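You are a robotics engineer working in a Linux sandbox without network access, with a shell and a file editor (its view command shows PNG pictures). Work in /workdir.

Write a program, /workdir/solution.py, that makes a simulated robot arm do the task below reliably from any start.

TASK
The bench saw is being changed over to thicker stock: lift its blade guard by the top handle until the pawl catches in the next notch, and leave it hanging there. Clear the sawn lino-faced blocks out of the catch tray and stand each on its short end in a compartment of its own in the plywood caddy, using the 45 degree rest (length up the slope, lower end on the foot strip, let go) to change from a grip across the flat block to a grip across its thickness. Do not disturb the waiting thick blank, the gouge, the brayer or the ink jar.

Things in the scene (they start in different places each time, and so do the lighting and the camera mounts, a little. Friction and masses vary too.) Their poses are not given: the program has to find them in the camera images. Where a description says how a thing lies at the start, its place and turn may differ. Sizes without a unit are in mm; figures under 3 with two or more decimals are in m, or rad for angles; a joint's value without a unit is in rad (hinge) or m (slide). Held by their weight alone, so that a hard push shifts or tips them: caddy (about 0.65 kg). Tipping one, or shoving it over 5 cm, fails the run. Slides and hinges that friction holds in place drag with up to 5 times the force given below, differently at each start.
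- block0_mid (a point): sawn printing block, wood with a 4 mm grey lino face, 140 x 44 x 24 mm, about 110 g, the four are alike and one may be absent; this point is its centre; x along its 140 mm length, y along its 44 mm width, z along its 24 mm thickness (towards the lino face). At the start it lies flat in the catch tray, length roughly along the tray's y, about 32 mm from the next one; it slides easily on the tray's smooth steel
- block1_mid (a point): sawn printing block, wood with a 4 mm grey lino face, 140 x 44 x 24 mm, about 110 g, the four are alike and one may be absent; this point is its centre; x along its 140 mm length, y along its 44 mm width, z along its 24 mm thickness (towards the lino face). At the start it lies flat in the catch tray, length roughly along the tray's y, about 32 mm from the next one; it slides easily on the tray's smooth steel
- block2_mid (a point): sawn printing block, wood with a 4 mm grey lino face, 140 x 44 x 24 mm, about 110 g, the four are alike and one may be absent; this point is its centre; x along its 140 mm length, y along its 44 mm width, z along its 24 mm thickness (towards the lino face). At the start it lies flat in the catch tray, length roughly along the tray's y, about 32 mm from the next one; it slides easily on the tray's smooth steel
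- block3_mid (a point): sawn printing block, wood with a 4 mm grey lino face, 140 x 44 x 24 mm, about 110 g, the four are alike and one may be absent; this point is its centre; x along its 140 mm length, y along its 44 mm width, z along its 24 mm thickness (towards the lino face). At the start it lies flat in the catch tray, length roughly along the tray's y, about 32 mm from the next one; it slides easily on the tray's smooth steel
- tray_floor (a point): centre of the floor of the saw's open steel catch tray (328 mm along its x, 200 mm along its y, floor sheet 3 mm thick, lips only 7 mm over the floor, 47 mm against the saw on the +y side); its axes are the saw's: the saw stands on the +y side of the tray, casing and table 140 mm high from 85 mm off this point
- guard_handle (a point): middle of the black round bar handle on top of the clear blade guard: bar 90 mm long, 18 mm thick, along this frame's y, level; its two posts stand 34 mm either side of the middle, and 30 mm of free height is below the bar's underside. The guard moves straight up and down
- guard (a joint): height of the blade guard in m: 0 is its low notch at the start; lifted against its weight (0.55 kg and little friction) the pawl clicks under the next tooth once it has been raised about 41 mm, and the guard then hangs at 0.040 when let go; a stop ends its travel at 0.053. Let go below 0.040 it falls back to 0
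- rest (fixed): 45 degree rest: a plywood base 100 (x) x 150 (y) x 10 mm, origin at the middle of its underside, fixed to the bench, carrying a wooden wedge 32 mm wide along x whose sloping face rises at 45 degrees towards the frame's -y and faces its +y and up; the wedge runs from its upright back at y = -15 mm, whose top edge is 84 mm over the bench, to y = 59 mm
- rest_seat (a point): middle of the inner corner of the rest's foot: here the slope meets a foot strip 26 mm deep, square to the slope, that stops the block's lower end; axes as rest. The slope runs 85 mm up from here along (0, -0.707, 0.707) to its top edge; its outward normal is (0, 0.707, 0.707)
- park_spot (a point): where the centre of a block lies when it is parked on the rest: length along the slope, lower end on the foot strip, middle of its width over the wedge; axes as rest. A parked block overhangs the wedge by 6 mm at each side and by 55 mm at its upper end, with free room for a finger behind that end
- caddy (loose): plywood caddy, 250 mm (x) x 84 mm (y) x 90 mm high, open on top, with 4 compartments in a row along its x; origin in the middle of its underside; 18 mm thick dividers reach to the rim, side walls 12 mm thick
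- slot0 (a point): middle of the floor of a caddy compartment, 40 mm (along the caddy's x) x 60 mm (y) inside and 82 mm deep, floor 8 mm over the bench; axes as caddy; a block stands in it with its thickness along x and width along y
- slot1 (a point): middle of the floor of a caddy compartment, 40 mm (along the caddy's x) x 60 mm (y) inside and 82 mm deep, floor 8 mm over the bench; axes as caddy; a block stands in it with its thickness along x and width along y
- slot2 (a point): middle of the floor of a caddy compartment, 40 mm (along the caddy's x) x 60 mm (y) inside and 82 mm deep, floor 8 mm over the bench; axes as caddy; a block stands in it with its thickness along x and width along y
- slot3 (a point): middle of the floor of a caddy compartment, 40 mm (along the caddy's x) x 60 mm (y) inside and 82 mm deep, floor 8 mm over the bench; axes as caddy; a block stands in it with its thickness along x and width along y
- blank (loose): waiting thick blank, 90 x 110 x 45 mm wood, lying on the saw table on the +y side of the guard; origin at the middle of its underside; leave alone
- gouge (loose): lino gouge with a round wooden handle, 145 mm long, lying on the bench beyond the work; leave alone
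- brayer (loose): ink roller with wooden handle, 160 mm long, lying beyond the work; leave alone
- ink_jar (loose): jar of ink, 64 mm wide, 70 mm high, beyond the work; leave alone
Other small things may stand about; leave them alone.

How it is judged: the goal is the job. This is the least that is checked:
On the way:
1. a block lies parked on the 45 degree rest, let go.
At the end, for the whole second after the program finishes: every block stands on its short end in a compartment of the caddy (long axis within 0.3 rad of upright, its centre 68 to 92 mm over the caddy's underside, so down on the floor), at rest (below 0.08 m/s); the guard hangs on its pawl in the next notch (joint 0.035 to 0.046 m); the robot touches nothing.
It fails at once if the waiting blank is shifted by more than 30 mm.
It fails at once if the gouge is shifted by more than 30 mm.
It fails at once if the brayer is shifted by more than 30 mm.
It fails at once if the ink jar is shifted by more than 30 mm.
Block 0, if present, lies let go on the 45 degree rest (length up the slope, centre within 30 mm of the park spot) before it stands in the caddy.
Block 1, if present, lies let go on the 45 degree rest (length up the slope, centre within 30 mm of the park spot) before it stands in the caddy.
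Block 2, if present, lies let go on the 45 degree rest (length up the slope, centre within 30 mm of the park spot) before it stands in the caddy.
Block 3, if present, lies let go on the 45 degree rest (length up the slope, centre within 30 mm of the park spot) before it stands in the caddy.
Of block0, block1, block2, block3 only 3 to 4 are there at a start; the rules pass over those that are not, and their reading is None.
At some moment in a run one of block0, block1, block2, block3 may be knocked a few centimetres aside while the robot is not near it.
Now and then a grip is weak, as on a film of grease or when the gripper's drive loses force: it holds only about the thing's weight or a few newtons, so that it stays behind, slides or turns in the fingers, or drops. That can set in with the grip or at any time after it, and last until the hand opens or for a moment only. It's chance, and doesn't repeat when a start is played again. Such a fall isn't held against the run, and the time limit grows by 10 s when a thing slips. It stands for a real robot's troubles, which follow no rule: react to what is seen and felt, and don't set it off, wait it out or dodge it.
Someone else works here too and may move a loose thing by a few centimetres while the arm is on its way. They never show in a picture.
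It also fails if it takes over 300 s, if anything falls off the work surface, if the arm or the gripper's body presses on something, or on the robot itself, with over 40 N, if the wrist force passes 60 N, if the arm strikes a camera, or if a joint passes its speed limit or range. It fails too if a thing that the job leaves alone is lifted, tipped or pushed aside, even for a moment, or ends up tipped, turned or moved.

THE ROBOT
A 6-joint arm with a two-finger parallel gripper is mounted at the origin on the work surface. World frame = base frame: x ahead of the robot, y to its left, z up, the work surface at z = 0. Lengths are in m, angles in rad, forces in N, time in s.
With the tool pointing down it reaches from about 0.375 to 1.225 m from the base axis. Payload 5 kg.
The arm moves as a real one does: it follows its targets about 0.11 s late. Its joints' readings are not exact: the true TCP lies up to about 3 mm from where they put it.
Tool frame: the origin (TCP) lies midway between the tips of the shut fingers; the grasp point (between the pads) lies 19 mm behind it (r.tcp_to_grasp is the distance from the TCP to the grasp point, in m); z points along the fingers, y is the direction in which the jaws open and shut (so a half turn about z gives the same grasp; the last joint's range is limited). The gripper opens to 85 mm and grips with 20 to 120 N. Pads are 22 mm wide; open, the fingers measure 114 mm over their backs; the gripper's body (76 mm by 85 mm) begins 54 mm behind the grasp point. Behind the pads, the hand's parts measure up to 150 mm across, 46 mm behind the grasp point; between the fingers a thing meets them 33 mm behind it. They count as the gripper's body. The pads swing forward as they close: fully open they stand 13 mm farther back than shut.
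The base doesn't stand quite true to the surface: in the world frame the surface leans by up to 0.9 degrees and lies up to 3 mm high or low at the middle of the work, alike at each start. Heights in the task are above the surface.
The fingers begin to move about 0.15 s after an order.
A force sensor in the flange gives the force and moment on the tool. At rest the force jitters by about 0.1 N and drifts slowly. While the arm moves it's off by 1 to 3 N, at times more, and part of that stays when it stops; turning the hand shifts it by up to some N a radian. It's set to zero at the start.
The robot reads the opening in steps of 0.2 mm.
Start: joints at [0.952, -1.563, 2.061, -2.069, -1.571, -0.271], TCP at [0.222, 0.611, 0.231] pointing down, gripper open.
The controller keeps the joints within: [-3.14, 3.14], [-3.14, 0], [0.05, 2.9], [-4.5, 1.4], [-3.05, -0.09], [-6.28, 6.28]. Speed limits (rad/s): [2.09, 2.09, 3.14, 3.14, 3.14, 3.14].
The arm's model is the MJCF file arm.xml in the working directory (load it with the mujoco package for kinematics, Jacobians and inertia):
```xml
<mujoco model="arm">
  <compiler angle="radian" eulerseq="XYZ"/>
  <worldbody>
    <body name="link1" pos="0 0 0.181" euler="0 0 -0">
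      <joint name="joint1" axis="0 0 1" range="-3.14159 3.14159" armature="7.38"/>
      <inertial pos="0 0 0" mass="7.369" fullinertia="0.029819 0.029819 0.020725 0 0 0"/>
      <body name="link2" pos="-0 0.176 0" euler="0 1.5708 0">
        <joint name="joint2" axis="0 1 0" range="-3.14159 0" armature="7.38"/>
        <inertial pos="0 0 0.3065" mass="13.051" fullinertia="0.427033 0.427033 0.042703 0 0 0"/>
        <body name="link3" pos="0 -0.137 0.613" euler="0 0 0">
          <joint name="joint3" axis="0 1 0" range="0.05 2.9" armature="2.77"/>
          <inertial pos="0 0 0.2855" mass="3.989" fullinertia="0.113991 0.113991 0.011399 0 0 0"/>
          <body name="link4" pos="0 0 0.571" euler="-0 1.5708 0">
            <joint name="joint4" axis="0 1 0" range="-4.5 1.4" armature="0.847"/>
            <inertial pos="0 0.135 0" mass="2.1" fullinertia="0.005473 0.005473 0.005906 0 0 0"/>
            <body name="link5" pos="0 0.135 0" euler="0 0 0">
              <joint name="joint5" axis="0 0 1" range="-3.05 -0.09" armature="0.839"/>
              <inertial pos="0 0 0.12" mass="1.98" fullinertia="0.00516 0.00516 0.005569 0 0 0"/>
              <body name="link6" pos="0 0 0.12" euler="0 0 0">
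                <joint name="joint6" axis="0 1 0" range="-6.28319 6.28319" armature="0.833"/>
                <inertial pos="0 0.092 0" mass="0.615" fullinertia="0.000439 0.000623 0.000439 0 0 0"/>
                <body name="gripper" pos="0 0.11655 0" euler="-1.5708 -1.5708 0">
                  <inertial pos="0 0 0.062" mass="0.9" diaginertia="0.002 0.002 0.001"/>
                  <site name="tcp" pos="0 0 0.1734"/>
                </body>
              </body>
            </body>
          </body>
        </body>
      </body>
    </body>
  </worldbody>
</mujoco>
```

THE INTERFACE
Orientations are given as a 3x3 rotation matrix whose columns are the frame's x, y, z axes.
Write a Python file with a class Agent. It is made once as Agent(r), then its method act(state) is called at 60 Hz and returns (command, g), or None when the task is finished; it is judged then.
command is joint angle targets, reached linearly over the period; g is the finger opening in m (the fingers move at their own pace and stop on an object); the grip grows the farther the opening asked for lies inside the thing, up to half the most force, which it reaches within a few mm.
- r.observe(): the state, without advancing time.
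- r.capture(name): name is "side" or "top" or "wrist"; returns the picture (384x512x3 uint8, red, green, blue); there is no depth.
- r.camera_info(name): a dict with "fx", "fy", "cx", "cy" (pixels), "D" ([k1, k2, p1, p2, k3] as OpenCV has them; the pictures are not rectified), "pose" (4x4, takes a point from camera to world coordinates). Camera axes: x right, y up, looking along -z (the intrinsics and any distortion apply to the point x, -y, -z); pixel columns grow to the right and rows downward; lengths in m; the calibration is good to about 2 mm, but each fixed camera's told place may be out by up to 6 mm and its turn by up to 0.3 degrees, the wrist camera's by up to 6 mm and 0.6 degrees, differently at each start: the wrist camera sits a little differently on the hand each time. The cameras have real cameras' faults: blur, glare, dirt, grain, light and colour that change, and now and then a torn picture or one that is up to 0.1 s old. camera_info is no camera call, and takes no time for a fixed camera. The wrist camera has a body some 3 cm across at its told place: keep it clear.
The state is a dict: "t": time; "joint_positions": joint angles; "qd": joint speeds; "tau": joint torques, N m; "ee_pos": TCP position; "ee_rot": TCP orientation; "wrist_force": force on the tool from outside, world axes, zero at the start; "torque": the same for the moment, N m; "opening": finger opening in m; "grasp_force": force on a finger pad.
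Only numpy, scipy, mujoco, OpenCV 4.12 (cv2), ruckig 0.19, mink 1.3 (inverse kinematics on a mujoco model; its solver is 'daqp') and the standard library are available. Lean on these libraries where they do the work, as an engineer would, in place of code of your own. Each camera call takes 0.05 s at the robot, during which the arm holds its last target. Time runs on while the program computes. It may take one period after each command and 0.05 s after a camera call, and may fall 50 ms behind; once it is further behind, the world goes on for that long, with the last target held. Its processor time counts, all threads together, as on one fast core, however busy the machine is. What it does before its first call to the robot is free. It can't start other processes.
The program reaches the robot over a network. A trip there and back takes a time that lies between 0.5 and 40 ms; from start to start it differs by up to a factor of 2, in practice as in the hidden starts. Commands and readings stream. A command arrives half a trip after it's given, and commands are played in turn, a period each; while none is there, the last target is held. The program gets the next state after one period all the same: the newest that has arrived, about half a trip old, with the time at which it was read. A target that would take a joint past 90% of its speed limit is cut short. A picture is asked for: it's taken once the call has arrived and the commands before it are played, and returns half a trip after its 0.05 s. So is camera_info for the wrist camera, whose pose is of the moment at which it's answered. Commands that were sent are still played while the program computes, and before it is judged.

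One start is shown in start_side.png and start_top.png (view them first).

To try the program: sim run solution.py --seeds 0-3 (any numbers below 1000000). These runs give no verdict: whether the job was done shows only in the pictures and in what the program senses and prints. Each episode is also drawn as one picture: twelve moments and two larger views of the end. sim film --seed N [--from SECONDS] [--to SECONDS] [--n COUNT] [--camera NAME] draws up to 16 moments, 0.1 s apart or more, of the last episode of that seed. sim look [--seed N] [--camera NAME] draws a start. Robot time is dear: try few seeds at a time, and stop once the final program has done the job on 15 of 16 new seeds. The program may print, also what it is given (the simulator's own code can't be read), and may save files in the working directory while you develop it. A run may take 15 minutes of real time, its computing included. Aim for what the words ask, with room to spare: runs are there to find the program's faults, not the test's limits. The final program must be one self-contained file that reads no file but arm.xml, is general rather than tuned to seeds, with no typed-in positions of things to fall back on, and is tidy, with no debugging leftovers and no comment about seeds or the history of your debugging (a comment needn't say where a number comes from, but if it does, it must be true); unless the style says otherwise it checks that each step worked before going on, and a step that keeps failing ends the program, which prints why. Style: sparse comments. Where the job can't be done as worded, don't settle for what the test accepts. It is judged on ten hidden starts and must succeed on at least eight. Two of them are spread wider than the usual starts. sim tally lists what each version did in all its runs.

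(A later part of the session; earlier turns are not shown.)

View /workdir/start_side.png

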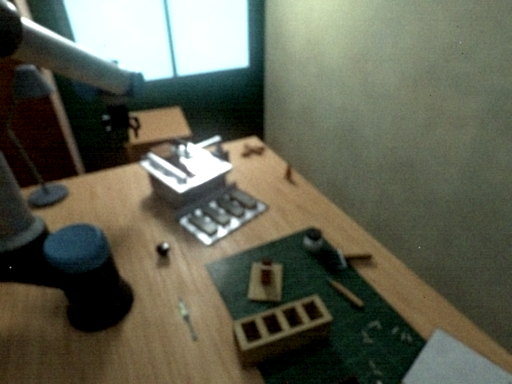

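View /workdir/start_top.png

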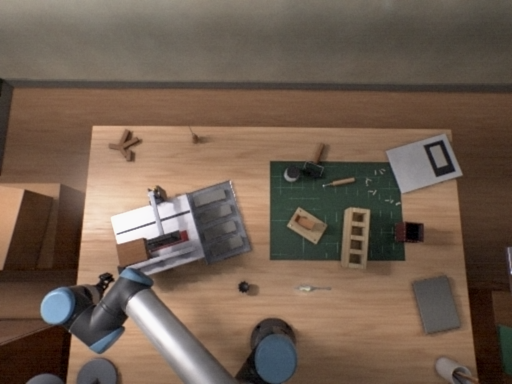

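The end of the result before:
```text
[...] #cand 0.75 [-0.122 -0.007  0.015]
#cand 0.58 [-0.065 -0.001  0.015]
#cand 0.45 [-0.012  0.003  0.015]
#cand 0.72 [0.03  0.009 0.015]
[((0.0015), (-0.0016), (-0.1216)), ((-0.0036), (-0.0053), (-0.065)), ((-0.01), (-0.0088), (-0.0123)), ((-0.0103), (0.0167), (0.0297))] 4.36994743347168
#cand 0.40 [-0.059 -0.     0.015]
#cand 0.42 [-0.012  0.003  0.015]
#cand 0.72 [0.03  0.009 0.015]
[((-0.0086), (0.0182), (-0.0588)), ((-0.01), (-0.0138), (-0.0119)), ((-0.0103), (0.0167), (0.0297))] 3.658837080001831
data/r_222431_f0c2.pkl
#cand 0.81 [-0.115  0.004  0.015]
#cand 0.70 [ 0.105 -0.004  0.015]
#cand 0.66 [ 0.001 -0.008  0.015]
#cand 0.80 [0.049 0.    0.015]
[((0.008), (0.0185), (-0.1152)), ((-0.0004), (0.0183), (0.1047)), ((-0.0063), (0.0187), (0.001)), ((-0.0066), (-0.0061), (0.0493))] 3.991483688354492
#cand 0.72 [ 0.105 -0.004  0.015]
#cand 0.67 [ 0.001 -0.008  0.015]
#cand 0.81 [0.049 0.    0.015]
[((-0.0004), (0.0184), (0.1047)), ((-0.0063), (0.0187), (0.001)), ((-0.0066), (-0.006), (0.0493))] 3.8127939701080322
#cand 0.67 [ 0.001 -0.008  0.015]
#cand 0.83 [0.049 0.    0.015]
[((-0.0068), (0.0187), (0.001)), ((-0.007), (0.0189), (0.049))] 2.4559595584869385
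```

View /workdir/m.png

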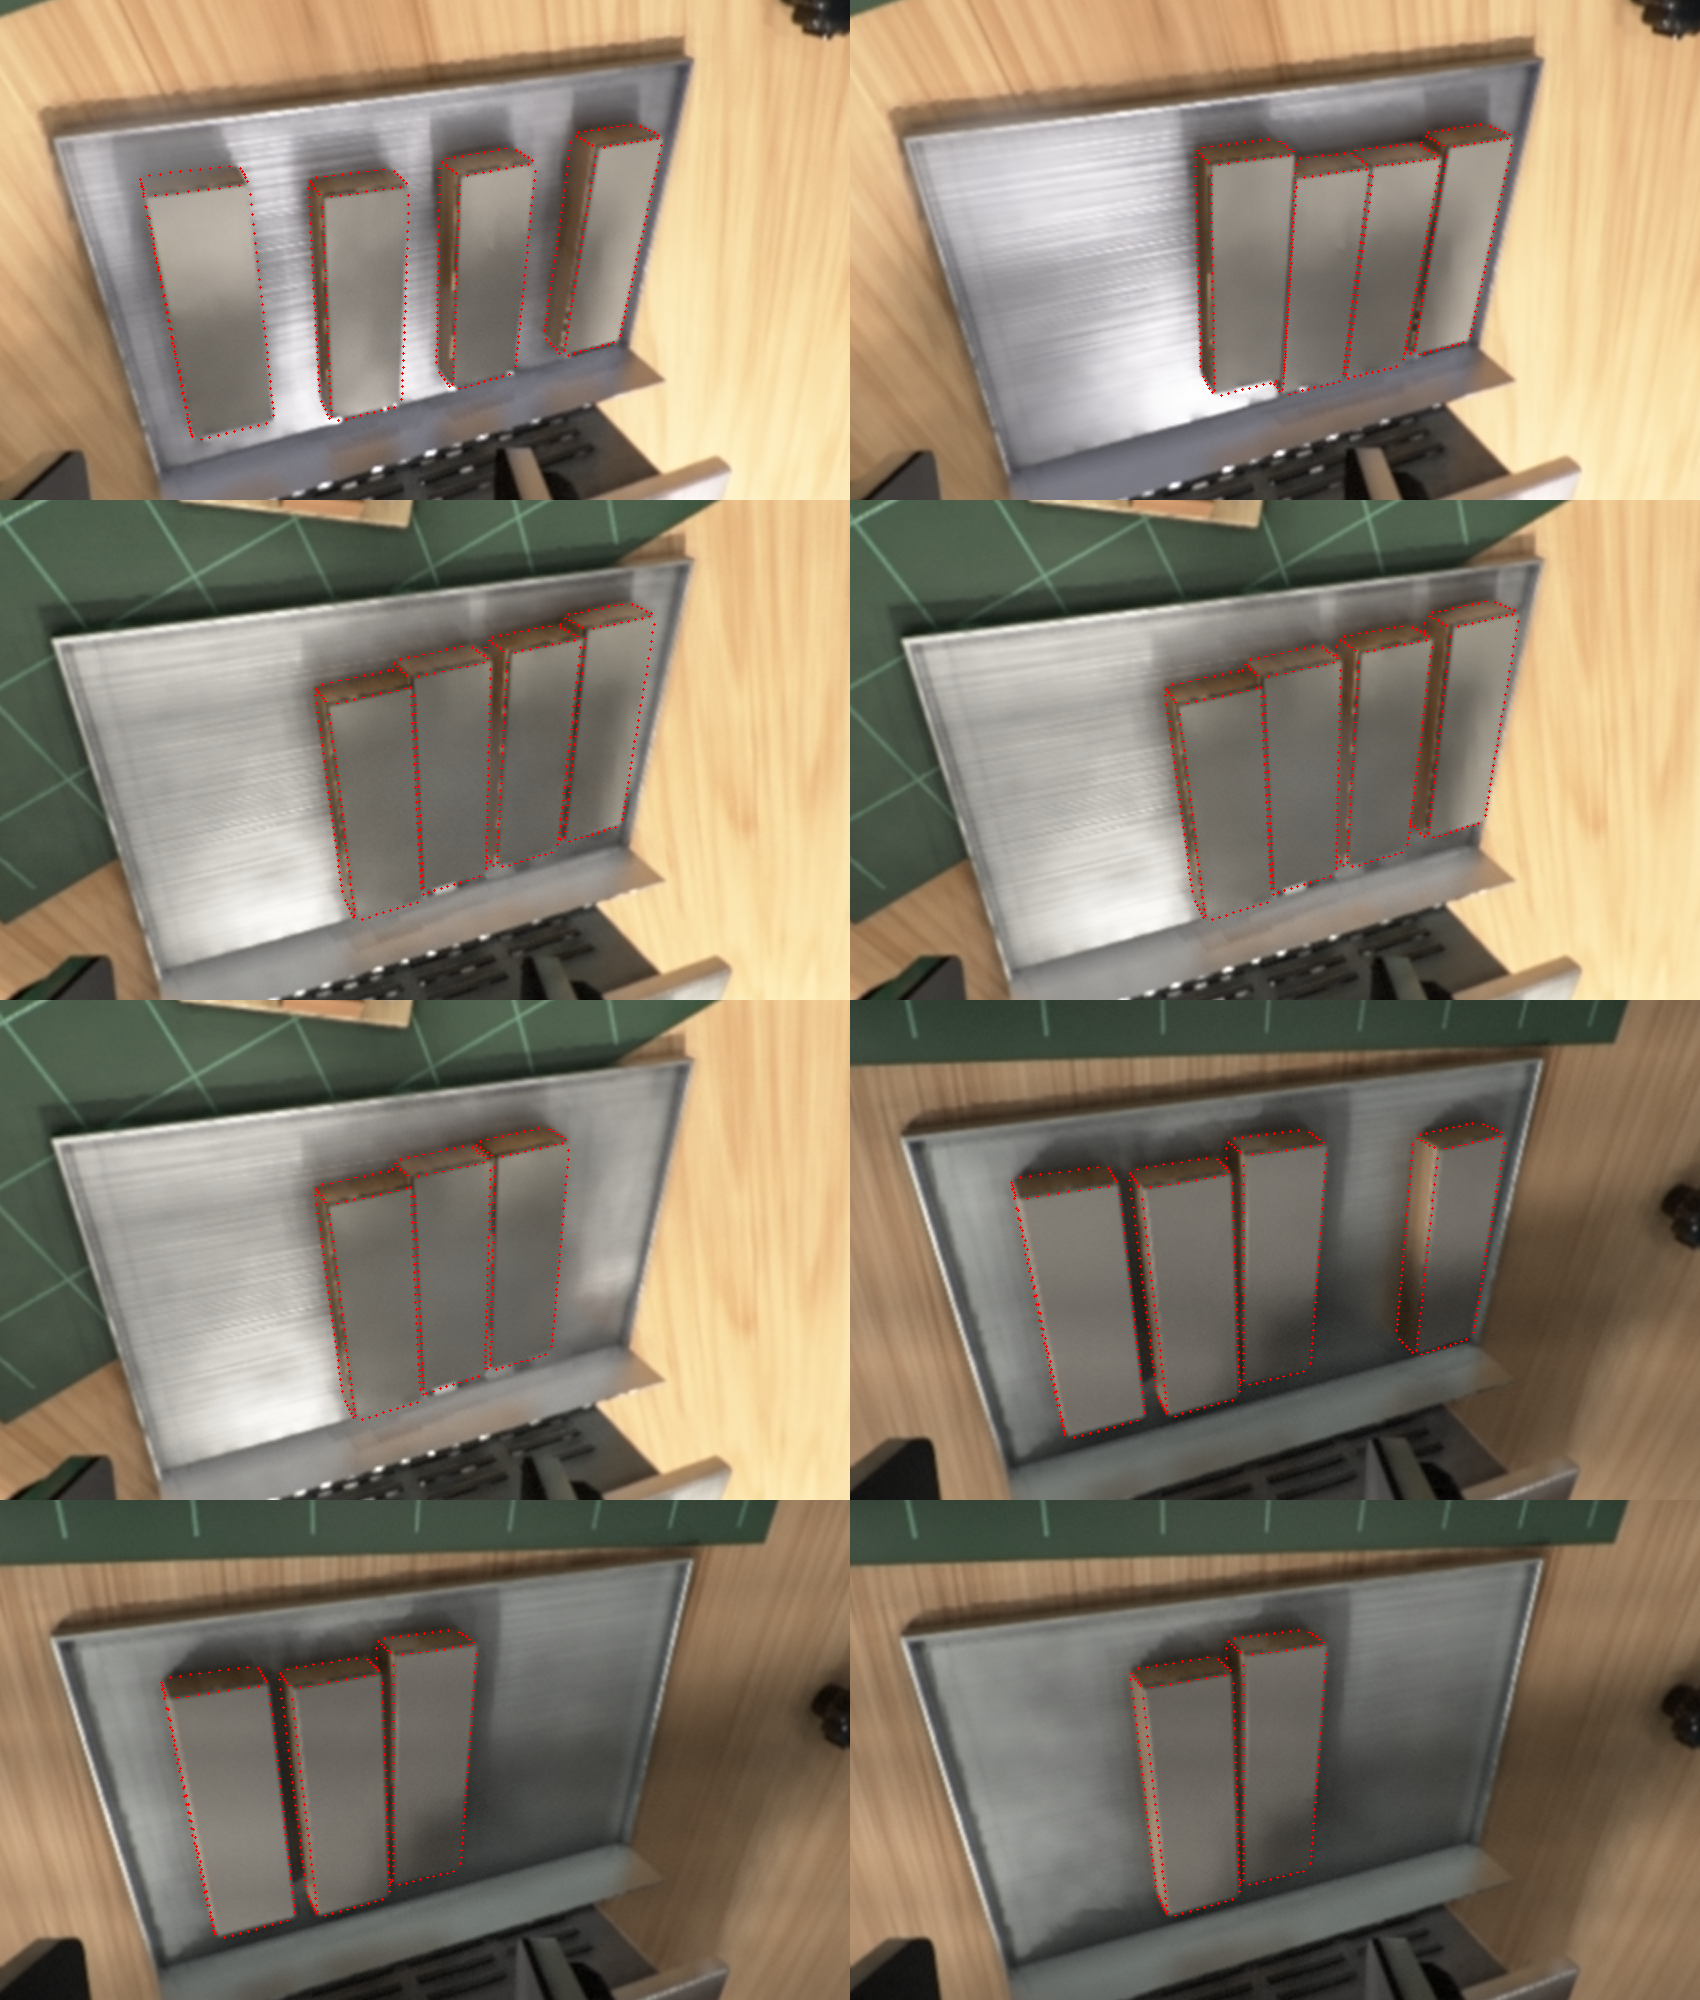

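```bash
cd /workdir; cp dev/p2.py dev/p2_diag.py; python3 - <<'E'
import sys,re;sys.path.insert(0,'dev')
from ed import Ed
e=Ed('dev/p2.py')
e.s=re.sub(r'^ *self\.say\(f?"#.*\n','',e.s,flags=re.M)
e.rep("        m0 = self.scene.mount\n","")
e.rep("a = yield from robot.slide","yield from robot.slide");e.rep("b = yield from robot.slide","yield from robot.slide")
e.rep("wanted = np.minimum(0.03,","wanted = np.minimum(0.04,")
e.cut("    ON_BENCH = (","    def __init__(self, r):\n        self.saw",'''    # How far a fit may shift a thing along, and turn it about, its own axes
    ON_BENCH = (0.02, 0.02, 0.001, 0, 0, 0.1)
    FLAT = (0.005, 0.005, 0.0005, 0.005, 0.005, 0.05)
    FREE = (0.005, 0.005, 0.005, 0.15, 0.08, 0.05)
    # Scores needed to believe in a thing: one that is in doubt, and one that was just there
    CLEAR, FAINT = 0.48, 0.35
    FEEL = 0.03     # m/s wherever a contact may come
    TIGHT = 0.003   # least room beside a finger

''')
e.s=e.s.replace("self.LIKELY","self.CLEAR")
e.rep('''        if support < self.SEEN:
            self.caddy.pose = before''','''        if support < self.FAINT:
            self.caddy.pose = before''')
e.rep("return support >= self.SEEN","return support >= self.FAINT")
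e.rep('''        if support < self.SEEN:
            raise Mishap("the guard was''','''        if support < self.FAINT:
            raise Mishap("the guard was''')
e.cut("        view, before = (yield from robot.look()), block.pose","        T = block.pose @ grip.tool\n        robot.g",'''        self.confirm((yield from robot.look()), block)
''')
e.rep("    def check_in_hand(",'''    def confirm(self, view, block):
        """Check from close by that a block still lies where it was seen."""
        before = block.pose
        support, fitted = self.vision.fit([view], block, self.FLAT), block.pose
        moved = norm(fitted[:3, 3] - before[:3, 3]) > 0.006
        if abs(before[2, 2]) > 0.99:
            elsewhere = self.relocate([view], block, BLOCK_TOP, 0.04, 0.5, self.FLAT)
            moved |= elsewhere > support + 0.1 and norm(block.pose[:3, 3] - fitted[:3, 3]) > 0.006
        block.pose = fitted
        if moved or support < self.FAINT:
            raise Mishap("the block is not where it was")

    def check_in_hand(''')
e.s=e.s.replace("self.SEEN","self.CLEAR")
e.rep("< 0.3:\n                block.pose = None","< 0.22:\n                block.pose = None")
e.rep('''        pads = shift(z=-0.012)
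        starts = [shift(z=z) @ pads @ turn(Y, a) @ inv(pads) @ held for z in (0, 0.007, 0.014) for a in (0, -0.15, 0.15, -0.32, 0.32, -0.5, 0.5)]
''','''        starts = [shift(z=z - 0.012) @ turn(Y, a) @ shift(z=0.012) @ held
                  for z in (0, 0.007, 0.014) for a in (0, -0.15, 0.15, -0.32, 0.32, -0.5, 0.5)]
''')
e.rep('''                ("rest", self.rest, REST_TOP, 2 * np.pi, [((0, 0, 0.03), side, side, 0.33) for side in (0.3 * Y, 0.6 * X, -0.45 * Y)]),''','''                ("rest", self.rest, REST_TOP, 2 * np.pi,
                 [((0, 0, 0.03), side, side, 0.33) for side in (0.3 * Y, 0.6 * X, -0.45 * Y)]),''')
e.save()
e=Ed('dev/p1.py')
e.rep('''REST_TOP = Shape([], rect(-50, 50, -75, 75, 10)
                 + [e for a, b in ((WEDGE[1], FOOT[0]), FOOT[:2]) for e in loop((-16, *a), (16, *a), (16, *b), (-16, *b))])''','''REST_TOP = Shape([], rect(-50, 50, -75, 75, 10) + [e for a, b in ((WEDGE[1], FOOT[0]), FOOT[:2])
                                                   for e in loop((-16, *a), (16, *a), (16, *b), (-16, *b))])''')
e.save()
E
sh dev/build.sh; awk 'length>120{print FILENAME":"FNR": "length}' solution.py; wc solution.py; sed -n '/^# -* motion/,$p' solution.py | head -420
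```

```bash
cd /workdir; sed -n '/^# -* motion/,$p' solution.py | tail -n +421
```

```text
solution.py:118: 127
solution.py:368: 121
solution.py:989: 121
solution.py:1102: 121
solution.py:1203: 125
solution.py:1207: 122
 1342  7742 62809 solution.py
# ---------------------------------------------------------------- motion

class Mishap(Exception):
    """A step did not work, but may when it is tried again."""


class Stuck(Exception):
    """The job cannot go on."""


class Robot:
    """Motion and sensing. The motions are generators that yield once per control period."""
    JOINT_SPEED = np.array([1.0, 1.0, 1.3, 1.8, 1.8, 2.4])
    ELBOW_UP = np.array([0, -1.6, 2.0, -1.97, -1.57, 0])

    def __init__(self, r, scene):
        self.r, self.scene = r, scene
        self.state = r.observe()
        self.q, self.g = np.array(self.state["joint_positions"]), OPEN
        self.force = np.zeros(3)
        self.width = None
        self.lost_at = None
        self.last_reached = self.tool, self.q
        scene.mount = inv(self.tool) @ np.array(r.camera_info("wrist")["pose"]) @ View.FLIP

    @property
    def tool(self):
        return frame(self.state["ee_pos"], self.state["ee_rot"])

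    @property
    def target(self):
        return self.scene.fk(self.q)

    def update(self, state):
        self.state = state
        self.force += 0.7 * (state["wrist_force"] - self.force)
        if self.width and self.lost_at is None and state["opening"] < self.width - 0.005:
            self.lost_at = self.tool

    def say(self, text):
        print(f"{self.state['t']:5.1f} s  {text}")

    def wait(self, seconds):
        for _ in range(round(seconds / DT)):
            yield

    def settle(self):
        for _ in range(60):
            if np.abs(self.state["joint_positions"] - self.q).max() < 4e-4:
                break
            yield
        yield from self.wait(0.05)

    def look(self):
        yield from self.settle()
        pictures = [self.r.capture("wrist") for _ in range(3)]
        return View(pictures, self.r.camera_info("wrist"), self.r.observe())

    def reach(self, T):
        """Elbow-up joint angles for a tool pose, with the last joint turned the short way, or None."""
        near, q = self.last_reached
        if np.abs(T - near).max() > 0.6:
            q = self.ELBOW_UP.copy()
            q[0] = np.arctan2(T[1, 3], T[0, 3]) - 0.3
            q[5] = q[0] - np.arctan2(T[1, 0], T[0, 0])
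        q = self.scene.ik(T, np.r_[q[:5], (q[5] + np.pi) % (2 * np.pi) - np.pi])
        if q is not None:
            q[5] = min((a for a in q[5] + 2 * np.pi * np.arange(-1, 2) if abs(a) < 5.2),
                       key=lambda a: abs(a - self.q[5]))
            self.last_reached = T, q
        return q

    def clearance(self, poses, opening, without=()):
        """The least clearance over some tool poses; negative if one is out of reach."""
        self.scene.arrange(opening, without)
        return min(-1.0 if q is None else self.scene.clearance(q) for q in map(self.reach, poses))

    def follow(self, path, rate, ramp):
        """Run along path(0..1) at no more than the given rate, which is reached in about ramp seconds."""
        limits = InputParameter(1)
        limits.target_position, limits.max_velocity = [1.0], [rate]
        limits.max_acceleration, limits.max_jerk = [rate / ramp], [4 * rate / ramp ** 2]
        profile = Trajectory(1)
        Ruckig(1).calculate(limits, profile)
        for t in np.arange(DT, profile.duration + DT, DT):
            self.q = path(profile.at_time(min(t, profile.duration))[0][0])
            yield

    def arches(self, goal):
        """Paths in joint space from here to the goal, lowest first."""
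        ends = [self.q, goal]
        yield BPoly(np.array(ends)[:, None], [0, 1])
        tools = [self.scene.fk(q) for q in ends]
        for rise, along_tool in itertools.product((0.02, 0.06, 0.11, 0.17, 0.25, 0.35), (0, 1)):
            top = max(T[2, 3] for T in tools) + rise
            ups = [Z - along_tool * T[:3, 2] * (1, 1, 0) for T in tools]
            raised = [self.scene.ik(shift(*(top - T[2, 3]) * up) @ T, q) for T, up, q in zip(tools, ups, ends)]
            if all(q is not None for q in raised):
                yield BPoly(np.array([self.q, *raised, goal])[:, None], [0, 1])

    def route(self, goal):
        """The lowest path that keeps well clear of things, else the clearest one that will do, else None."""
        scene = self.scene
        scene.arrange(self.width or max(self.g, self.state["opening"]))
        first, last = scene.clearance(self.q), scene.clearance(goal)
        if last < 0.003:
            return None
        u = np.linspace(0, 1, 41)[1:-1]
        wanted = np.minimum(0.04, np.minimum(0.7 * first + 0.1 * u, 0.7 * last + 0.1 * (1 - u)))
        best, best_gap = None, min(0.005, first - 0.001)
        for path in self.arches(goal):
            gaps = np.array([scene.clearance(q) for q in path(u)])
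            if np.all(gaps >= wanted):
                return path
            if gaps.min() > best_gap:
                best, best_gap = path, gaps.min() + 0.002
        return best

    def travel(self, T):
        goal = self.reach(T)
        path = None if goal is None else self.route(goal)
        if path is None:
            raise Mishap("there is no clear way for the arm")
        steepest = (np.abs(path.derivative()(np.linspace(0.1, 0.9, 17))) / self.JOINT_SPEED).max()
        yield from self.follow(path, (0.7 if self.width else 1) / max(steepest, 0.25), 0.45)

    def glide(self, T, speed, limit=None):
        """Move in a straight line. Stops and returns False if the force changes by more than the limit."""
        start = self.target
        length = max(norm(T[:3, 3] - start[:3, 3]), 0.15 * norm(rotvec(start, T)), 1e-4)
        u = np.linspace(0, 1, 2 + int(length / 0.02))
        knots = [self.q]
        for k in u[1:]:
            knots.append(self.scene.ik(blend(start, T, k), knots[-1]))
            if knots[-1] is None:
                raise Mishap("a straight move is out of reach")
        motion = self.follow(CubicSpline(u, knots), speed / length, 0.2)
        if limit is None:
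            yield from motion
            return True
        yield from self.settle()
        unloaded = self.force.copy()
        for _ in itertools.chain(motion, self.settle()):
            if norm(self.force - unloaded) > limit:
                back = (start[:3, 3] - T[:3, 3]) / length * 0.1 * speed
                here, there = self.q, self.scene.ik(shift(*back) @ self.tool, self.q)
                for self.q in np.linspace(here, there, 3)[1:]:
                    yield
                yield from self.settle()
                return False
            self.check_grip()
            yield
        return True

    def slide(self, offset, speed, limit=None):
        return (yield from self.glide(shift(*offset) @ self.target, speed, limit))

    def drag(self, offset, press=8.0):
        """Bear down on what is under the finger tips and draw it along."""
        unloaded, T = self.force.copy(), self.target
        left = steps = int(norm(offset) / 0.02 / DT)
        for _ in range(steps + 180):
            load = (self.force - unloaded)[2]
            T = shift(z=(load - press) * 2e-4 * DT) @ T
            if load > press / 2:
                T, left = shift(*(offset / steps)) @ T, left - 1
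            if not left or norm(self.force - unloaded) > 3 * press:
                break
            self.q = self.scene.ik(T, self.q)
            yield

    def set_opening(self, opening):
        self.width, self.g = None, opening
        for _ in range(60):
            if abs(self.state["opening"] - opening) < 0.002:
                break
            yield

    def close(self, width):
        """Close on something of the given width, giving way along the jaws to any side load."""
        unloaded, T = self.force.copy(), self.target
        shut, firm = width - 0.012, 0
        for _ in range(150):
            self.g = max(shut, self.g - 0.035 * DT)
            load = (self.force - unloaded) @ T[:3, 1]
            T = T @ shift(y=np.clip(load - np.clip(load, -2, 2), -30, 30) * 2e-4 * DT)
            self.q = self.scene.ik(T, self.q)
            firm += self.g == shut
            if firm > 15 and abs(load) < 6:
                break
            yield

    def grip(self, width):
        for _ in range(3):
            yield from self.close(width)
            if abs(self.state["opening"] - width) > 0.005:
                raise Mishap(f"the fingers closed to {self.state['opening'] / MM:.0f} mm, not {width / MM:.0f} mm")
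            if self.state["grasp_force"] > 20:
                self.width, self.lost_at = self.state["opening"], None
                return
            self.say("the grip is weak, taking hold again")
            yield from self.set_opening(width + 0.01)
        raise Mishap("the grip stays weak")

    def check_grip(self):
        if self.width and self.lost_at is not None:
            raise Mishap("it slipped out of the fingers")


# ---------------------------------------------------------------- grips and lies of a block

class Block(Thing):
    def __init__(self):
        super().__init__(BLOCK)
        self.slot = None


class Grip(NamedTuple):
    cost: float
    tool: np.ndarray    # in the block's frame
    width: float
    opening: float
    seat: np.ndarray    # where the rest's inner corner will be, in the block's frame


class Plan(NamedTuple):
    merit: float
    gap: float
    grip: Grip | None


def turns(count, span=2 * np.pi, about=0.0):
    return [turn(Z, about + span * (k / count - 0.5)) for k in range(count)]


def upper_end(B):
    """The turn that makes a block's x point to its higher end."""
    return turn(Z, np.pi * (B[2, 0] < 0))


def end_holds(swings=(0,)):
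    """Tool poses, in the block's frame, that take its +x end across the thickness."""
    return [shift(BLOCK_HALF[0] - 0.016) @ turn(Z, swing) @ aimed(-0.016 * X, -X, s * Y)
            for swing in swings for s in (1, -1)]


def grips(B, uphill):
    """The ways to take a block at pose B that let it be laid on the rest, cheapest first."""
    on_side = abs(B[2, 1]) > abs(B[2, 2])
    up = ON_SIDE if on_side else np.eye(4)
    up = up @ turn(X, np.pi * ((B @ up)[2, 2] < 0))
    length, across, height = BLOCK_HALF[[0, 2, 1]] if on_side else BLOCK_HALF
    out = []
    for flip, camera, pitch, along, lift, room in itertools.product(
            (0, np.pi), (1, -1), (0.35, 0.1, 0.6), (0, 0.02, -0.02, 0.04), (0, 0.0065),
            ((8, 8), (4, 4), (3.5, 8), (8, 3.5))):
        E = up @ turn(Z, flip)
        depth = min(2 * height - 0.0045 - 0.011 * np.sin(pitch), 0.028) - lift
        tips = shift(along - 0.009 * np.sin(pitch), (room[0] - room[1]) / 2 * MM, height - depth)
        tool = E @ tips @ turn(Y, pitch) @ aimed((0, 0, tip_z(2 * across)), -Z, camera * X)
        cost = (((B @ E)[:3, 0] @ uphill < 0) + (camera < 0) + 2 * abs(pitch - 0.35) + 40 * abs(along) + 120 * lift
                + (16 - sum(room)) / 10 + 6 * max(0, (B @ tool)[2, 2] + 0.8))
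        out.append(Grip(cost, tool, 2 * across, 2 * across + sum(room) * MM, E @ shift(-length, 0, -height)))
    if abs(B[2, 0]) > 0.5:
        E = upper_end(B)
        for hold, roll in itertools.product(end_holds(), (0, np.pi)):
            out.append(Grip(0.0, E @ hold, 0.024, 0.044, E @ turn(X, roll) @ shift(-length, 0, -BLOCK_HALF[2])))
    return sorted(out, key=lambda grip: grip.cost)


def squared(T):
    """A block's pose in the tool's frame once the jaws have centred and squared it."""
    k = np.abs(T[1, :3]).argmax()
    axis = T[:3, k] * np.sign(T[1, k])
    return frame(T[:3, 3] * (1, 0, 1), Rotation.align_vectors(Y, axis)[0].as_matrix() @ T[:3, :3])


def fallen_patterns():
    """How a dropped block may lie: level on the bench, a block or the caddy; leaning; or on end."""
    patterns = [(BLOCK_END, [T @ shift(z=0.07) @ UPRIGHT for T in turns(18, np.pi)])]
    for outline, roll, height in ((BLOCK_TOP, np.eye(4), 0.012), (BLOCK_SIDE, ON_SIDE, 0.022)):
        for floors in ((0.001,), (0.027, 0.09)):
            patterns.append((outline, [T @ shift(z=z + height) @ roll for T in turns(45, np.pi) for z in floors]))
        for pitches, z in (((0.1, 0.22, 0.38), 0.001), ((0.55, 0.75, 0.95, 1.15), 0.001), ((0.3, 0.57), 0.035)):
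            lies = [shift(z=z + 0.07 * np.sin(p) + height * np.cos(p)) @ turn(Y, -p) @ roll for p in pitches]
            patterns.append((outline, [T @ lie for T in turns(60) for lie in lies]))
    return patterns


def overlap(A, B):
    """Whether two block poses claim the same space."""
    core = np.array(list(itertools.product(np.linspace(-0.06, 0.06, 7), (-0.015, 0, 0.015), (-0.006, 0.006))))
    return np.all(np.abs(apply(inv(A) @ B, core)) < BLOCK_HALF, axis=1).any()


# ---------------------------------------------------------------- the job

class Agent:
    # How far a fit may shift a thing along, and turn it about, its own axes
    ON_BENCH = (0.02, 0.02, 0.001, 0, 0, 0.1)
    FLAT = (0.005, 0.005, 0.0005, 0.005, 0.005, 0.05)
    FREE = (0.005, 0.005, 0.005, 0.15, 0.08, 0.05)
    # Scores needed to believe in a thing: one that is in doubt, and one that was just there
    CLEAR, FAINT = 0.48, 0.35
    FEEL = 0.03     # m/s wherever a contact may come
    TIGHT = 0.003   # least room beside a finger

    def __init__(self, r):
        self.saw, self.guard, self.rest, self.caddy = Thing(SAW), Thing(GUARD), Thing(REST), Thing(CADDY)
        self.blocks = [Block() for _ in SLOT_X]
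        cameras = [Thing(CAMERA_BODY), Thing(CAMERA_BODY)]
        self.scene = Scene([self.saw, self.guard, self.rest, self.caddy] + self.blocks + cameras)
        self.vision = Vision(self.scene)
        self.fallen = fallen_patterns()
        self.expected = 3
        self.taken_at = None
        self.robot = Robot(r, self.scene)
        for camera, name in zip(cameras, ("side", "top")):
            camera.pose = np.array(r.camera_info(name)["pose"]) @ shift(z=0.065)
        self.steps = self.job()

    def act(self, state):
        self.robot.update(state)
        try:
            next(self.steps)
        except StopIteration:
            return None
        except (Mishap, Stuck) as why:
            self.say(f"giving up: {why}")
            return None
        return self.robot.q, self.robot.g

    def say(self, text):
        self.robot.say(text)

    def job(self):
        yield from self.survey()
        yield from self.raise_guard()
        block, mishaps = None, 0
        while len(self.stored) < len(self.blocks):
            try:
                if block is not None:
                    block = yield from self.recover(block)
                block = block or (yield from self.next_block())
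                if block is None:
                    break
                yield from self.move(block)
                block = None
            except Mishap as why:
                mishaps += 1
                if mishaps > 10:
                    raise
                self.say(f"recovering: {why}")
        self.say(f"done: {len(self.stored)} blocks stand in the caddy")

    def move(self, block):
        if block.slot is None:
            if not self.is_parked(block):
                seat = yield from self.pick(block)
                yield from self.park(block, seat)
            yield from self.regrip(block)
            yield from self.store(block)
        self.say(f"a block stands in compartment {block.slot}")

    @property
    def stored(self):
        return [block for block in self.blocks if block.slot is not None]

    @property
    def seat(self):
        return self.rest.pose @ SEAT

    def in_slot(self, slot):
        return self.caddy.pose @ shift(SLOT_X[slot] * MM, 0, 0.078) @ UPRIGHT

    def is_parked(self, block):
        T = inv(self.seat) @ block.pose
        return norm(T[:3, 3] - (0.07, 0, 0.017)) < 0.014 and abs(T[2, 0]) < 0.08 and abs(T[1, 0]) < 0.2

    def slot_of(self, block):
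        for slot in range(len(SLOT_X)):
            T = inv(self.in_slot(slot)) @ block.pose
            if abs(T[0, 0]) > 0.95 and abs(T[0, 3]) < 0.009 and norm(T[1:3, 3]) < 0.016:
                return slot
        return None

    # ---- looking

    def view(self, point, side, heading, distance):
        """Look at a point from the given side (horizontal offset per unit of height), tool x along the heading."""
        robot = self.robot
        outward = np.r_[point[:2], 0] / norm(point[:2])
        for out, lean, extra in itertools.product((0, 0.3, 0.6, -0.3), (1, 0.5), (0, 0.07)):
            line = Z + lean * side + out * outward
            eye = point + (distance + extra) * line / norm(line)
            T = aimed(eye, -line, np.cross(heading, line)) @ turn(X, -0.1) @ inv(self.scene.mount)
            if robot.clearance([T], robot.g) > 0.04:
                yield from robot.travel(T)
                return (yield from robot.look())
        raise Mishap("there is no clear place to look from")

    def best_fit(self, views, thing, starts, sigma, radii=(5, 3, 2)):
        results = []
        for thing.pose in starts:
            results.append((self.vision.fit(views, thing, sigma, radii), thing.pose))
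        support, thing.pose = max(results, key=lambda result: result[0])
        return support

    def relocate(self, views, thing, outline, reach, span, sigma=ON_BENCH):
        """Find a thing again near where it was, lying as it did."""
        place = inv(self.scene.bench) @ thing.pose
        lies = [T @ shift(-place[0, 3], -place[1, 3]) @ place for T in turns(2 * round(span / 0.08), span)]
        starts = self.vision.search(views, [(outline, lies)], thing.pose[:3, 3], reach, 0.003, 2)
        return self.best_fit(views, thing, [thing.pose] + starts, sigma)

    def relocate_caddy(self, views):
        before = self.caddy.pose
        views = [view for view in views if view.covers(view.project(
            apply(self.vision.seen_from(view, self.caddy), CADDY_TOP.points)), 4).mean() > 0.7]
        if not views:
```

```text
            return False
        support = self.relocate(views, self.caddy, CADDY_TOP, 0.07, 0.7)
        if support < self.FAINT:
            self.caddy.pose = before
        for block in self.stored:
            block.pose = self.caddy.pose @ inv(before) @ block.pose
        return support >= self.FAINT

    def survey(self):
        """Place the saw, rest and caddy with the top camera, then measure them and the wrist camera from close by."""
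        robot, vision = self.robot, self.vision
        top = View([robot.r.capture("top") for _ in range(3)], robot.r.camera_info("top"))
        guesses = {}
        for thing, outline, lies in ((self.saw, SAW, turns(100)), (self.caddy, CADDY_TOP, turns(36, np.pi)),
                                     (self.rest, REST_TOP, turns(48))):
            taken, guesses[thing] = [found[0] for found in guesses.values()], []
            for T in vision.search([top], [(outline, lies)], WORK_CENTRE, WORK_REACH, 0.005, 60):
                if all(norm((T - other)[:2, 3]) > 0.11 for other in taken + guesses[thing]):
                    guesses[thing].append(T)
            thing.pose = guesses[thing][0]
        self.guard.pose = self.saw.pose @ HANDLE
        yield from robot.slide(max(0.01, 0.38 - robot.tool[2, 3]) * Z, 0.4)

        # Each look: point, side and heading in the thing's frame, and distance
        seen = {}
        for name, thing, outline, span, looks in (
                ("saw", self.saw, SAW, 0.16, [((0, 0.08, 0.05), -0.1 * Y, X, 0.55), ((0, 0, 0), -0.4 * Y, -Y, 0.45)]),
                ("rest", self.rest, REST_TOP, 2 * np.pi,
                 [((0, 0, 0.03), side, side, 0.33) for side in (0.3 * Y, 0.6 * X, -0.45 * Y)]),
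                ("caddy", self.caddy, CADDY_TOP, 0.7, [((0, 0, 0.09), 0.15 * Y, Y, 0.4)])):
            for guess in guesses[thing][:3]:
                thing.pose = guess @ turn(Z, np.pi * (thing is self.caddy and guess[0, 0] > 0))
                seen[thing] = []
                for point, side, heading, distance in looks:
                    R = thing.pose[:3, :3]
                    seen[thing].append((yield from self.view(apply(thing.pose, point), R @ side, R @ heading, distance)))
                support = self.relocate(seen[thing][:1], thing, outline, 0.07, span, (0.02, 0.02, 0.005, 0, 0, 0.1))
                self.guard.pose = self.saw.pose @ HANDLE
                if support > self.CLEAR:
                    break
            else:
                raise Stuck(f"the {name} was not found")
        vision.calibrate(seen)
        self.guard.pose = self.saw.pose @ HANDLE
        if min(vision.support(views, thing) for thing, views in seen.items()) < self.CLEAR:
            raise Stuck("the wrist pictures do not agree with each other")

    def judge(self, views, block, claimed=None):
        """How well a block at its pose agrees with the pictures, and with resting on something."""
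        pose = block.pose
        free = np.interp(self.scene.gap_to(block), (-0.008, -0.003), (0, 1))
        block.pose = shift(z=-0.012) @ pose
        borne = np.interp(self.scene.gap_to(block), (-0.005, -0.001), (1, 0))
        block.pose = pose
        return free * borne * self.vision.support(views, block, claimed) * np.sqrt(self.vision.likeness(views, block))

    def rank(self, views, block, starts, sigma, radii, claimed=None):
        """Fit a block from each start: (score, pose), best first."""
        results = []
        for block.pose in starts:
            self.vision.fit(views, block, sigma, radii)
            results.append((self.judge(views, block, claimed), block.pose))
        block.pose = None
        return sorted(results, key=lambda result: -result[0])

    def next_block(self):
        """Look into the tray and choose a block; None when all are in the caddy."""
        centre, x, y = (self.saw.pose[:3, k] for k in (3, 0, 1))
        self.robot.g = OPEN
        for _ in range(2):
            views = []
            for s in (-1, 1):
                views.append((yield from self.view(centre, 0.42 * s * x - 0.62 * y, -y, 0.4)))
            self.vision.balance(views, self.saw, TRAY_FLOOR)
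            loose = self.read_tray(views)
            self.expected = max(self.expected, len(loose) + len(self.stored))
            spare = next((block for block in self.blocks if block.pose is None), None)
            if len(loose) + len(self.stored) == self.expected:
                break
        else:
            return (yield from self.hunt(spare, centre))
        if not loose and spare and self.spot(views, spare, centre, 0.22) > 0.6:
            return spare
        if not loose:
            return None
        for budget in (2.0, np.inf):
            plans = {block: self.plan(block, budget) for block in loose}
            free = [block for block in loose if plans[block].gap > self.TIGHT]
            if free:
                return max(free, key=lambda block: plans[block].merit)
        return max(loose, key=lambda block: self.plan_drag(block)[0])

    def read_tray(self, views):
        """Place the blocks that lie flat in the tray and return them."""
        spare = [block for block in self.blocks if block.slot is None]
        for block in spare:
            block.pose = None
        lies = [T @ shift(z=0.015) for T in turns(60, np.pi)]
        starts = self.vision.search(views, [(BLOCK_TOP, lies)], self.saw.pose[:3, 3], 0.17, 0.002, 20)
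        starts = [T for T in starts if np.all(np.abs((inv(self.saw.pose) @ T)[:2, 3]) < (0.15, 0.08))]
        places = [T for _, T in self.rank(views, spare[0], starts, self.FLAT, (3, 2))]
        found = []
        for block in spare:
            scores = []
            for block.pose in places:
                scores.append(self.judge(views, block))
            if max(scores, default=0) < 0.22:
                block.pose = None
                break
            block.pose = places[np.argmax(scores)]
            places = [T for T in places if not overlap(T, block.pose)]
            found.append(block)
        for block in found:
            self.vision.fit(views, block, self.FLAT, (3, 2))
        return found

    def hunt(self, block, near):
        """Search around a point for a block that has gone astray, looking twice at anything doubtful."""
        self.robot.g = OPEN
        for offset in (0 * X, -0.22 * Y, 0.22 * Y, 0.2 * X, -0.15 * X):
            centre, reach = near + offset, 0.22
            for enough in (0.55, self.CLEAR):
                block.pose = None
                views = []
                for side in (0.4 * X - 0.25 * Y, -0.25 * X - 0.25 * Y, 0.2 * Y):
                    views.append((yield from self.view(np.r_[centre[:2], 0.03], side, -Y, 0.28 + reach)))
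                self.relocate_caddy(views)
                score = self.spot(views, block, centre, reach)
                if score > enough:
                    block.slot = self.slot_of(block)
                    return block
                if score < 0.3:
                    break
                centre, reach = block.pose[:3, 3], 0.08
        block.pose = None
        raise Stuck("a block went astray and was not found")

    def spot(self, views, block, centre, reach):
        """Put the block at its likeliest pose near the centre and return the score."""
        vision = self.vision
        claimed = {view: vision.edges_of(view, (self.saw, self.rest, self.caddy)) for view in views}
        starts = vision.search(views, self.fallen, centre, reach, 0.005, 6)
        starts += [self.seat @ shift(0.07, 0, 0.012), self.seat @ shift(0.07, 0, 0.022) @ ON_SIDE]
        starts += [self.in_slot(slot) @ shift(-0.03, y) @ turn(Y, lean) @ shift(0.03)
                   for slot in range(len(SLOT_X)) for y in (-0.005, 0, 0.005) for lean in (-0.17, 0, 0.17)]
        rough = []
        for block.pose in starts:
            if norm(block.pose[:2, 3] - centre[:2]) < 1.5 * reach and self.scene.gap_to(block) > -0.012:
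                rough.append((vision.support(views, block, claimed) * (0.1 + vision.likeness(views, block)), block.pose))
        starts = [T for _, T in sorted(rough, key=lambda result: -result[0])[:10]]
        if not starts:
            return 0.0
        score, T = self.rank(views, block, starts, self.FREE, (6, 4, 3, 2), claimed)[0]
        if 0.2 < score < 0.65:
            starts = [T] + [T @ nudge(s * v) for v in np.diag([0.012, 0.006, 0.008, 0.35, 0.2, 0.08]) for s in (-1, 1)]
            score, T = self.rank(views, block, starts, self.FREE, (6, 4, 2), claimed)[0]
        block.pose = T
        return score

    def confirm(self, view, block):
        """Check from close by that a block still lies where it was seen."""
        before = block.pose
        support, fitted = self.vision.fit([view], block, self.FLAT), block.pose
        moved = norm(fitted[:3, 3] - before[:3, 3]) > 0.006
        if abs(before[2, 2]) > 0.99:
            elsewhere = self.relocate([view], block, BLOCK_TOP, 0.04, 0.5, self.FLAT)
            moved |= elsewhere > support + 0.1 and norm(block.pose[:3, 3] - fitted[:3, 3]) > 0.006
        block.pose = fitted
        if moved or support < self.FAINT:
            raise Mishap("the block is not where it was")

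    def check_in_hand(self, view, block):
        """Measure how far the block has slid or turned between the pads."""
        self.robot.check_grip()
        held = block.pose
        jaw = np.eye(3)[np.abs(held[1, :3]).argmax()]
        sigma = np.r_[0.003 * (1 - jaw), 0.04 * jaw]
        support, fitted = self.vision.fit([view], block, sigma, (8, 5, 3)), block.pose
        starts = [shift(z=z - 0.012) @ turn(Y, a) @ shift(z=0.012) @ held
                  for z in (0, 0.007, 0.014) for a in (0, -0.15, 0.15, -0.32, 0.32, -0.5, 0.5)]
        other = self.best_fit([view], block, starts[1:], sigma, (12, 6, 3))
        if other < support + 0.08:
            block.pose = fitted

    # ---- the guard

    def guard_is_up(self):
        low = self.saw.pose @ HANDLE
        view = yield from self.view(apply(low, -0.02 * Z), 0.6 * low[:3, 0], low[:3, 0], 0.3)
        support = self.best_fit([view], self.guard, [low, low @ shift(z=NOTCH)], (0.0003, 0.002, 0.003, 0, 0, 0))
        if support < self.FAINT:
            raise Mishap("the guard was not found")
        return (inv(low) @ self.guard.pose)[2, 3] > 0.75 * NOTCH

    def raise_guard(self):
        for _ in range(6):
            try:
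                if (yield from self.guard_is_up()):
                    self.say("the guard hangs in the next notch")
                    return
                yield from self.lift_guard()
            except Mishap as why:
                self.say(f"at the guard: {why}")
            yield from self.robot.set_opening(0.05)
            yield from self.robot.slide(0.06 * Z, 0.15)
        raise Stuck("the guard could not be hung in the next notch")

    def lift_guard(self):
        robot, guard = self.robot, self.guard
        hold = aimed(-0.014 * Z, -Z, -Y)
        robot.g = 0.05
        yield from robot.travel(guard.pose @ hold @ shift(z=-0.04))
        self.vision.fit([(yield from robot.look())], guard, (0.002, 0.002, 0.0005, 0, 0, 0), (6, 3, 2))
        if not (yield from robot.glide(guard.pose @ hold, self.FEEL, 8)):
            raise Mishap("the fingers met something above the handle")
        yield from robot.grip(0.018)
        yield from robot.slide((NOTCH + 0.007) * guard.pose[:3, 2], self.FEEL, 25)
        guard.pose = guard.pose @ shift(z=NOTCH)
        yield from robot.slide(-0.005 * guard.pose[:3, 2], 0.012, 8)

    # ---- the blocks

    def plan(self, block, budget=np.inf):
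        """The best grip among those that cost no more than the budget."""
        robot, best = self.robot, Plan(-np.inf, -1.0, None)

        def merit(gap, grip):
            return min(gap / MM, 6) - 0.6 * grip.cost - 10 * (gap < self.TIGHT)

        for grip in grips(block.pose, self.seat[:3, 0]):
            if best.merit > merit(1.0, grip) or grip.cost > budget:
                break
            T = block.pose @ grip.tool
            tips = apply(inv(self.scene.bench) @ T, box(-0.011, 0.011, -0.03, 0.03, 0, tip_z(grip.width)))
            gap = robot.clearance([T], grip.opening)
            if tips[:, 2].min() < 0.001 or merit(gap, grip) <= best.merit:
                continue
            gap = min(gap, robot.clearance([T @ shift(z=-z) for z in (0.02, 0.05, 0.1)], grip.opening),
                      robot.clearance([self.seat @ inv(grip.seat) @ grip.tool], grip.opening, [block, self.rest]))
            best = max(best, Plan(merit(gap, grip), gap, grip), key=lambda plan: plan.merit)
        return best

    def plan_drag(self, block):
        """Where to bear on a hemmed-in block and how to draw it: (room gained, tool pose, offset)."""
        robot, B = self.robot, block.pose
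        along = B[:3, 0] * (1, 1, 0) / max(norm(B[:2, 0]), 1e-6)
        along *= 1 if along @ self.saw.pose[:3, 1] < 0 else -1
        across = np.cross(Z, along)
        above = np.r_[B[:2, 3], apply(B, BLOCK.solids[0])[:, 2].max() + 0.008]
        T = max((aimed(above + s * across, -Z, heading) for s in (0, 0.012, -0.012) for heading in (along, across, -across)),
                key=lambda T: min(robot.clearance([T], 0.0, [block]), 0.01))
        block.pose, block.in_hand = inv(T) @ shift(z=0.002) @ B, True
        room, offset = max(((min(robot.clearance([shift(*(a * along + c * across)) @ T], 0.0), 0.02) - 0.1 * abs(a),
                             a * along + c * across) for c in (0.025, -0.025, 0.016, -0.016) for a in (0, 0.015, -0.015)),
                           key=lambda option: option[0])
        block.pose, block.in_hand = B, False
        return room, T, offset

    def make_room(self, block):
        robot = self.robot
        _, T, offset = self.plan_drag(block)
        robot.g = 0.0
        yield from robot.travel(shift(z=0.02) @ T)
        yield from robot.glide(T, self.FEEL, 8)
        if not (yield from robot.slide(-0.02 * Z, 0.012, 5)):
            yield from robot.drag(offset)
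        yield from robot.slide(0.05 * Z, 0.12)

    def pick(self, block):
        robot = self.robot
        _, gap, grip = self.plan(block)
        if gap < self.TIGHT:
            yield from self.make_room(block)
            raise Mishap("there was no room for the fingers")
        robot.g = OPEN
        yield from robot.travel(block.pose @ grip.tool @ shift(z=-0.1))
        self.confirm((yield from robot.look()), block)
        T = block.pose @ grip.tool
        robot.g = grip.opening
        yield from robot.glide(T @ shift(z=-0.035), 0.12)
        yield from self.take(block, T, grip.width, 0.05 * Z)
        return grip.seat

    def take(self, block, T, width, lift):
        robot = self.robot
        if not (yield from robot.glide(T, self.FEEL, 7)):
            raise Mishap("the fingers met something on their way to the block")
        yield from robot.grip(width)
        block.pose, block.in_hand, self.taken_at = squared(inv(T) @ block.pose), True, T
        yield from robot.slide(lift, 0.1)
        robot.check_grip()

    def release(self, block, room):
        """Open the fingers by a little and draw them back."""
        robot = self.robot
        if block.in_hand:
            block.pose, block.in_hand = (robot.tool if robot.lost_at is None else robot.lost_at) @ block.pose, False
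        yield from robot.set_opening(min(OPEN, robot.state["opening"] + room))
        yield from robot.glide(robot.target @ shift(z=-0.065), 0.15)

    def park(self, block, seat):
        robot = self.robot

        def tool(up, out):
            return self.seat @ shift(up, 0, out) @ inv(seat) @ inv(block.pose)

        yield from robot.travel(tool(0.025, 0.035))
        self.check_in_hand((yield from robot.look()), block)
        if not (yield from robot.glide(tool(0.009, 0.005), self.FEEL, 7)):
            raise Mishap("the block met something above the rest")
        yield from robot.slide(-0.015 * self.seat[:3, 2], 0.012, 5)
        yield from robot.slide(-0.025 * self.seat[:3, 0], 0.012, 5)
        robot.check_grip()
        yield from self.release(block, 0.015)
        block.pose = self.seat @ inv(seat)

    def regrip(self, block):
        robot, opening = self.robot, 0.046
        views = [(yield from robot.look())]
        B = block.pose = block.pose @ upper_end(block.pose)

        def merit(hold):
            gap = robot.clearance([B @ hold, B @ hold @ shift(z=-0.07)], opening, [block, self.rest])
            if gap < 0.004:
                return gap - 1
            turning = abs(robot.reach(B @ hold)[5] - robot.q[5])
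            return min(gap, 0.02) + 0.004 * (B @ hold)[2, 0] - 0.015 * abs(hold[1, 2]) - 0.001 * turning

        hold = max(end_holds((0, 0.3, -0.3, 0.55, -0.55)), key=merit)
        robot.g = opening
        yield from robot.travel(B @ hold @ shift(z=-0.065))
        views.append((yield from robot.look()))
        support = self.vision.fit(views, block, (0.003, 0.003, 0.002, 0.02, 0.02, 0.04), (8, 5, 3, 2))
        if support < self.CLEAR or not self.is_parked(block):
            raise Mishap("the block is not parked on the rest")
        normal = self.seat[:3, 2]
        T = shift(*(0.001 * normal)) @ block.pose @ hold
        yield from robot.glide(T @ shift(z=-0.045), 0.1)
        yield from self.take(block, T, 0.024, 0.03 * Z + 0.02 * normal)

    def store(self, block):
        robot = self.robot
        free = set(range(len(SLOT_X))) - {other.slot for other in self.stored}
        slot = max(free, key=lambda k: norm((self.in_slot(k) - self.rest.pose)[:2, 3]))

        def tool(spin, up):
            return self.in_slot(slot) @ shift(up) @ turn(X, spin) @ inv(block.pose)

        def turning(spin):
            q = robot.reach(tool(spin, 0.17))
            return np.inf if q is None else abs(q[5] - robot.q[5])

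        spin = min((0, np.pi), key=turning)
        for _ in range(3):
            yield from robot.travel(tool(spin, 0.17))
            view = yield from robot.look()
            self.check_in_hand(view, block)
            if not self.relocate_caddy([view]):
                raise Mishap("the caddy was not found")
            yield from robot.glide(tool(spin, 0.165), 0.1)
            yield from robot.glide(tool(spin, 0.115), 0.12)
            if (yield from robot.glide(tool(spin, 0.008), self.FEEL, 7)):
                yield from robot.glide(tool(spin, -0.008), 0.012, 5)
            robot.check_grip()
            height = (inv(self.in_slot(slot)) @ robot.tool @ block.pose)[0, 3]
            if height < 0.055:
                break
            self.say("the block met the caddy's rim")
            yield from robot.glide(tool(spin, 0.17), 0.12)
        else:
            raise Mishap("the block does not go into the caddy")
        yield from self.release(block, 0.01)
        block.pose = self.in_slot(slot)
        support = self.vision.fit([(yield from robot.look())], block, (0.002, 0.003, 0.003, 0.03, 0.05, 0.03))
        if support < self.CLEAR or self.slot_of(block) != slot:
            raise Mishap("the block is not seen to stand in its compartment")
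        block.slot = slot

    def recover(self, block):
        """Put back what is still in the hand, let go, and find the block again."""
        robot = self.robot
        if block.in_hand and robot.lost_at is None:
            yield from robot.slide(0.04 * Z, 0.1)
            yield from robot.travel(shift(z=0.07) @ self.taken_at)
            yield from robot.glide(self.taken_at, self.FEEL, 7)
        yield from self.release(block, 0.012)
        if block.pose is None or np.all(np.abs((inv(self.saw.pose) @ block.pose)[:2, 3]) < (0.17, 0.09)):
            return None
        return (yield from self.hunt(block, block.pose[:3, 3]))
```

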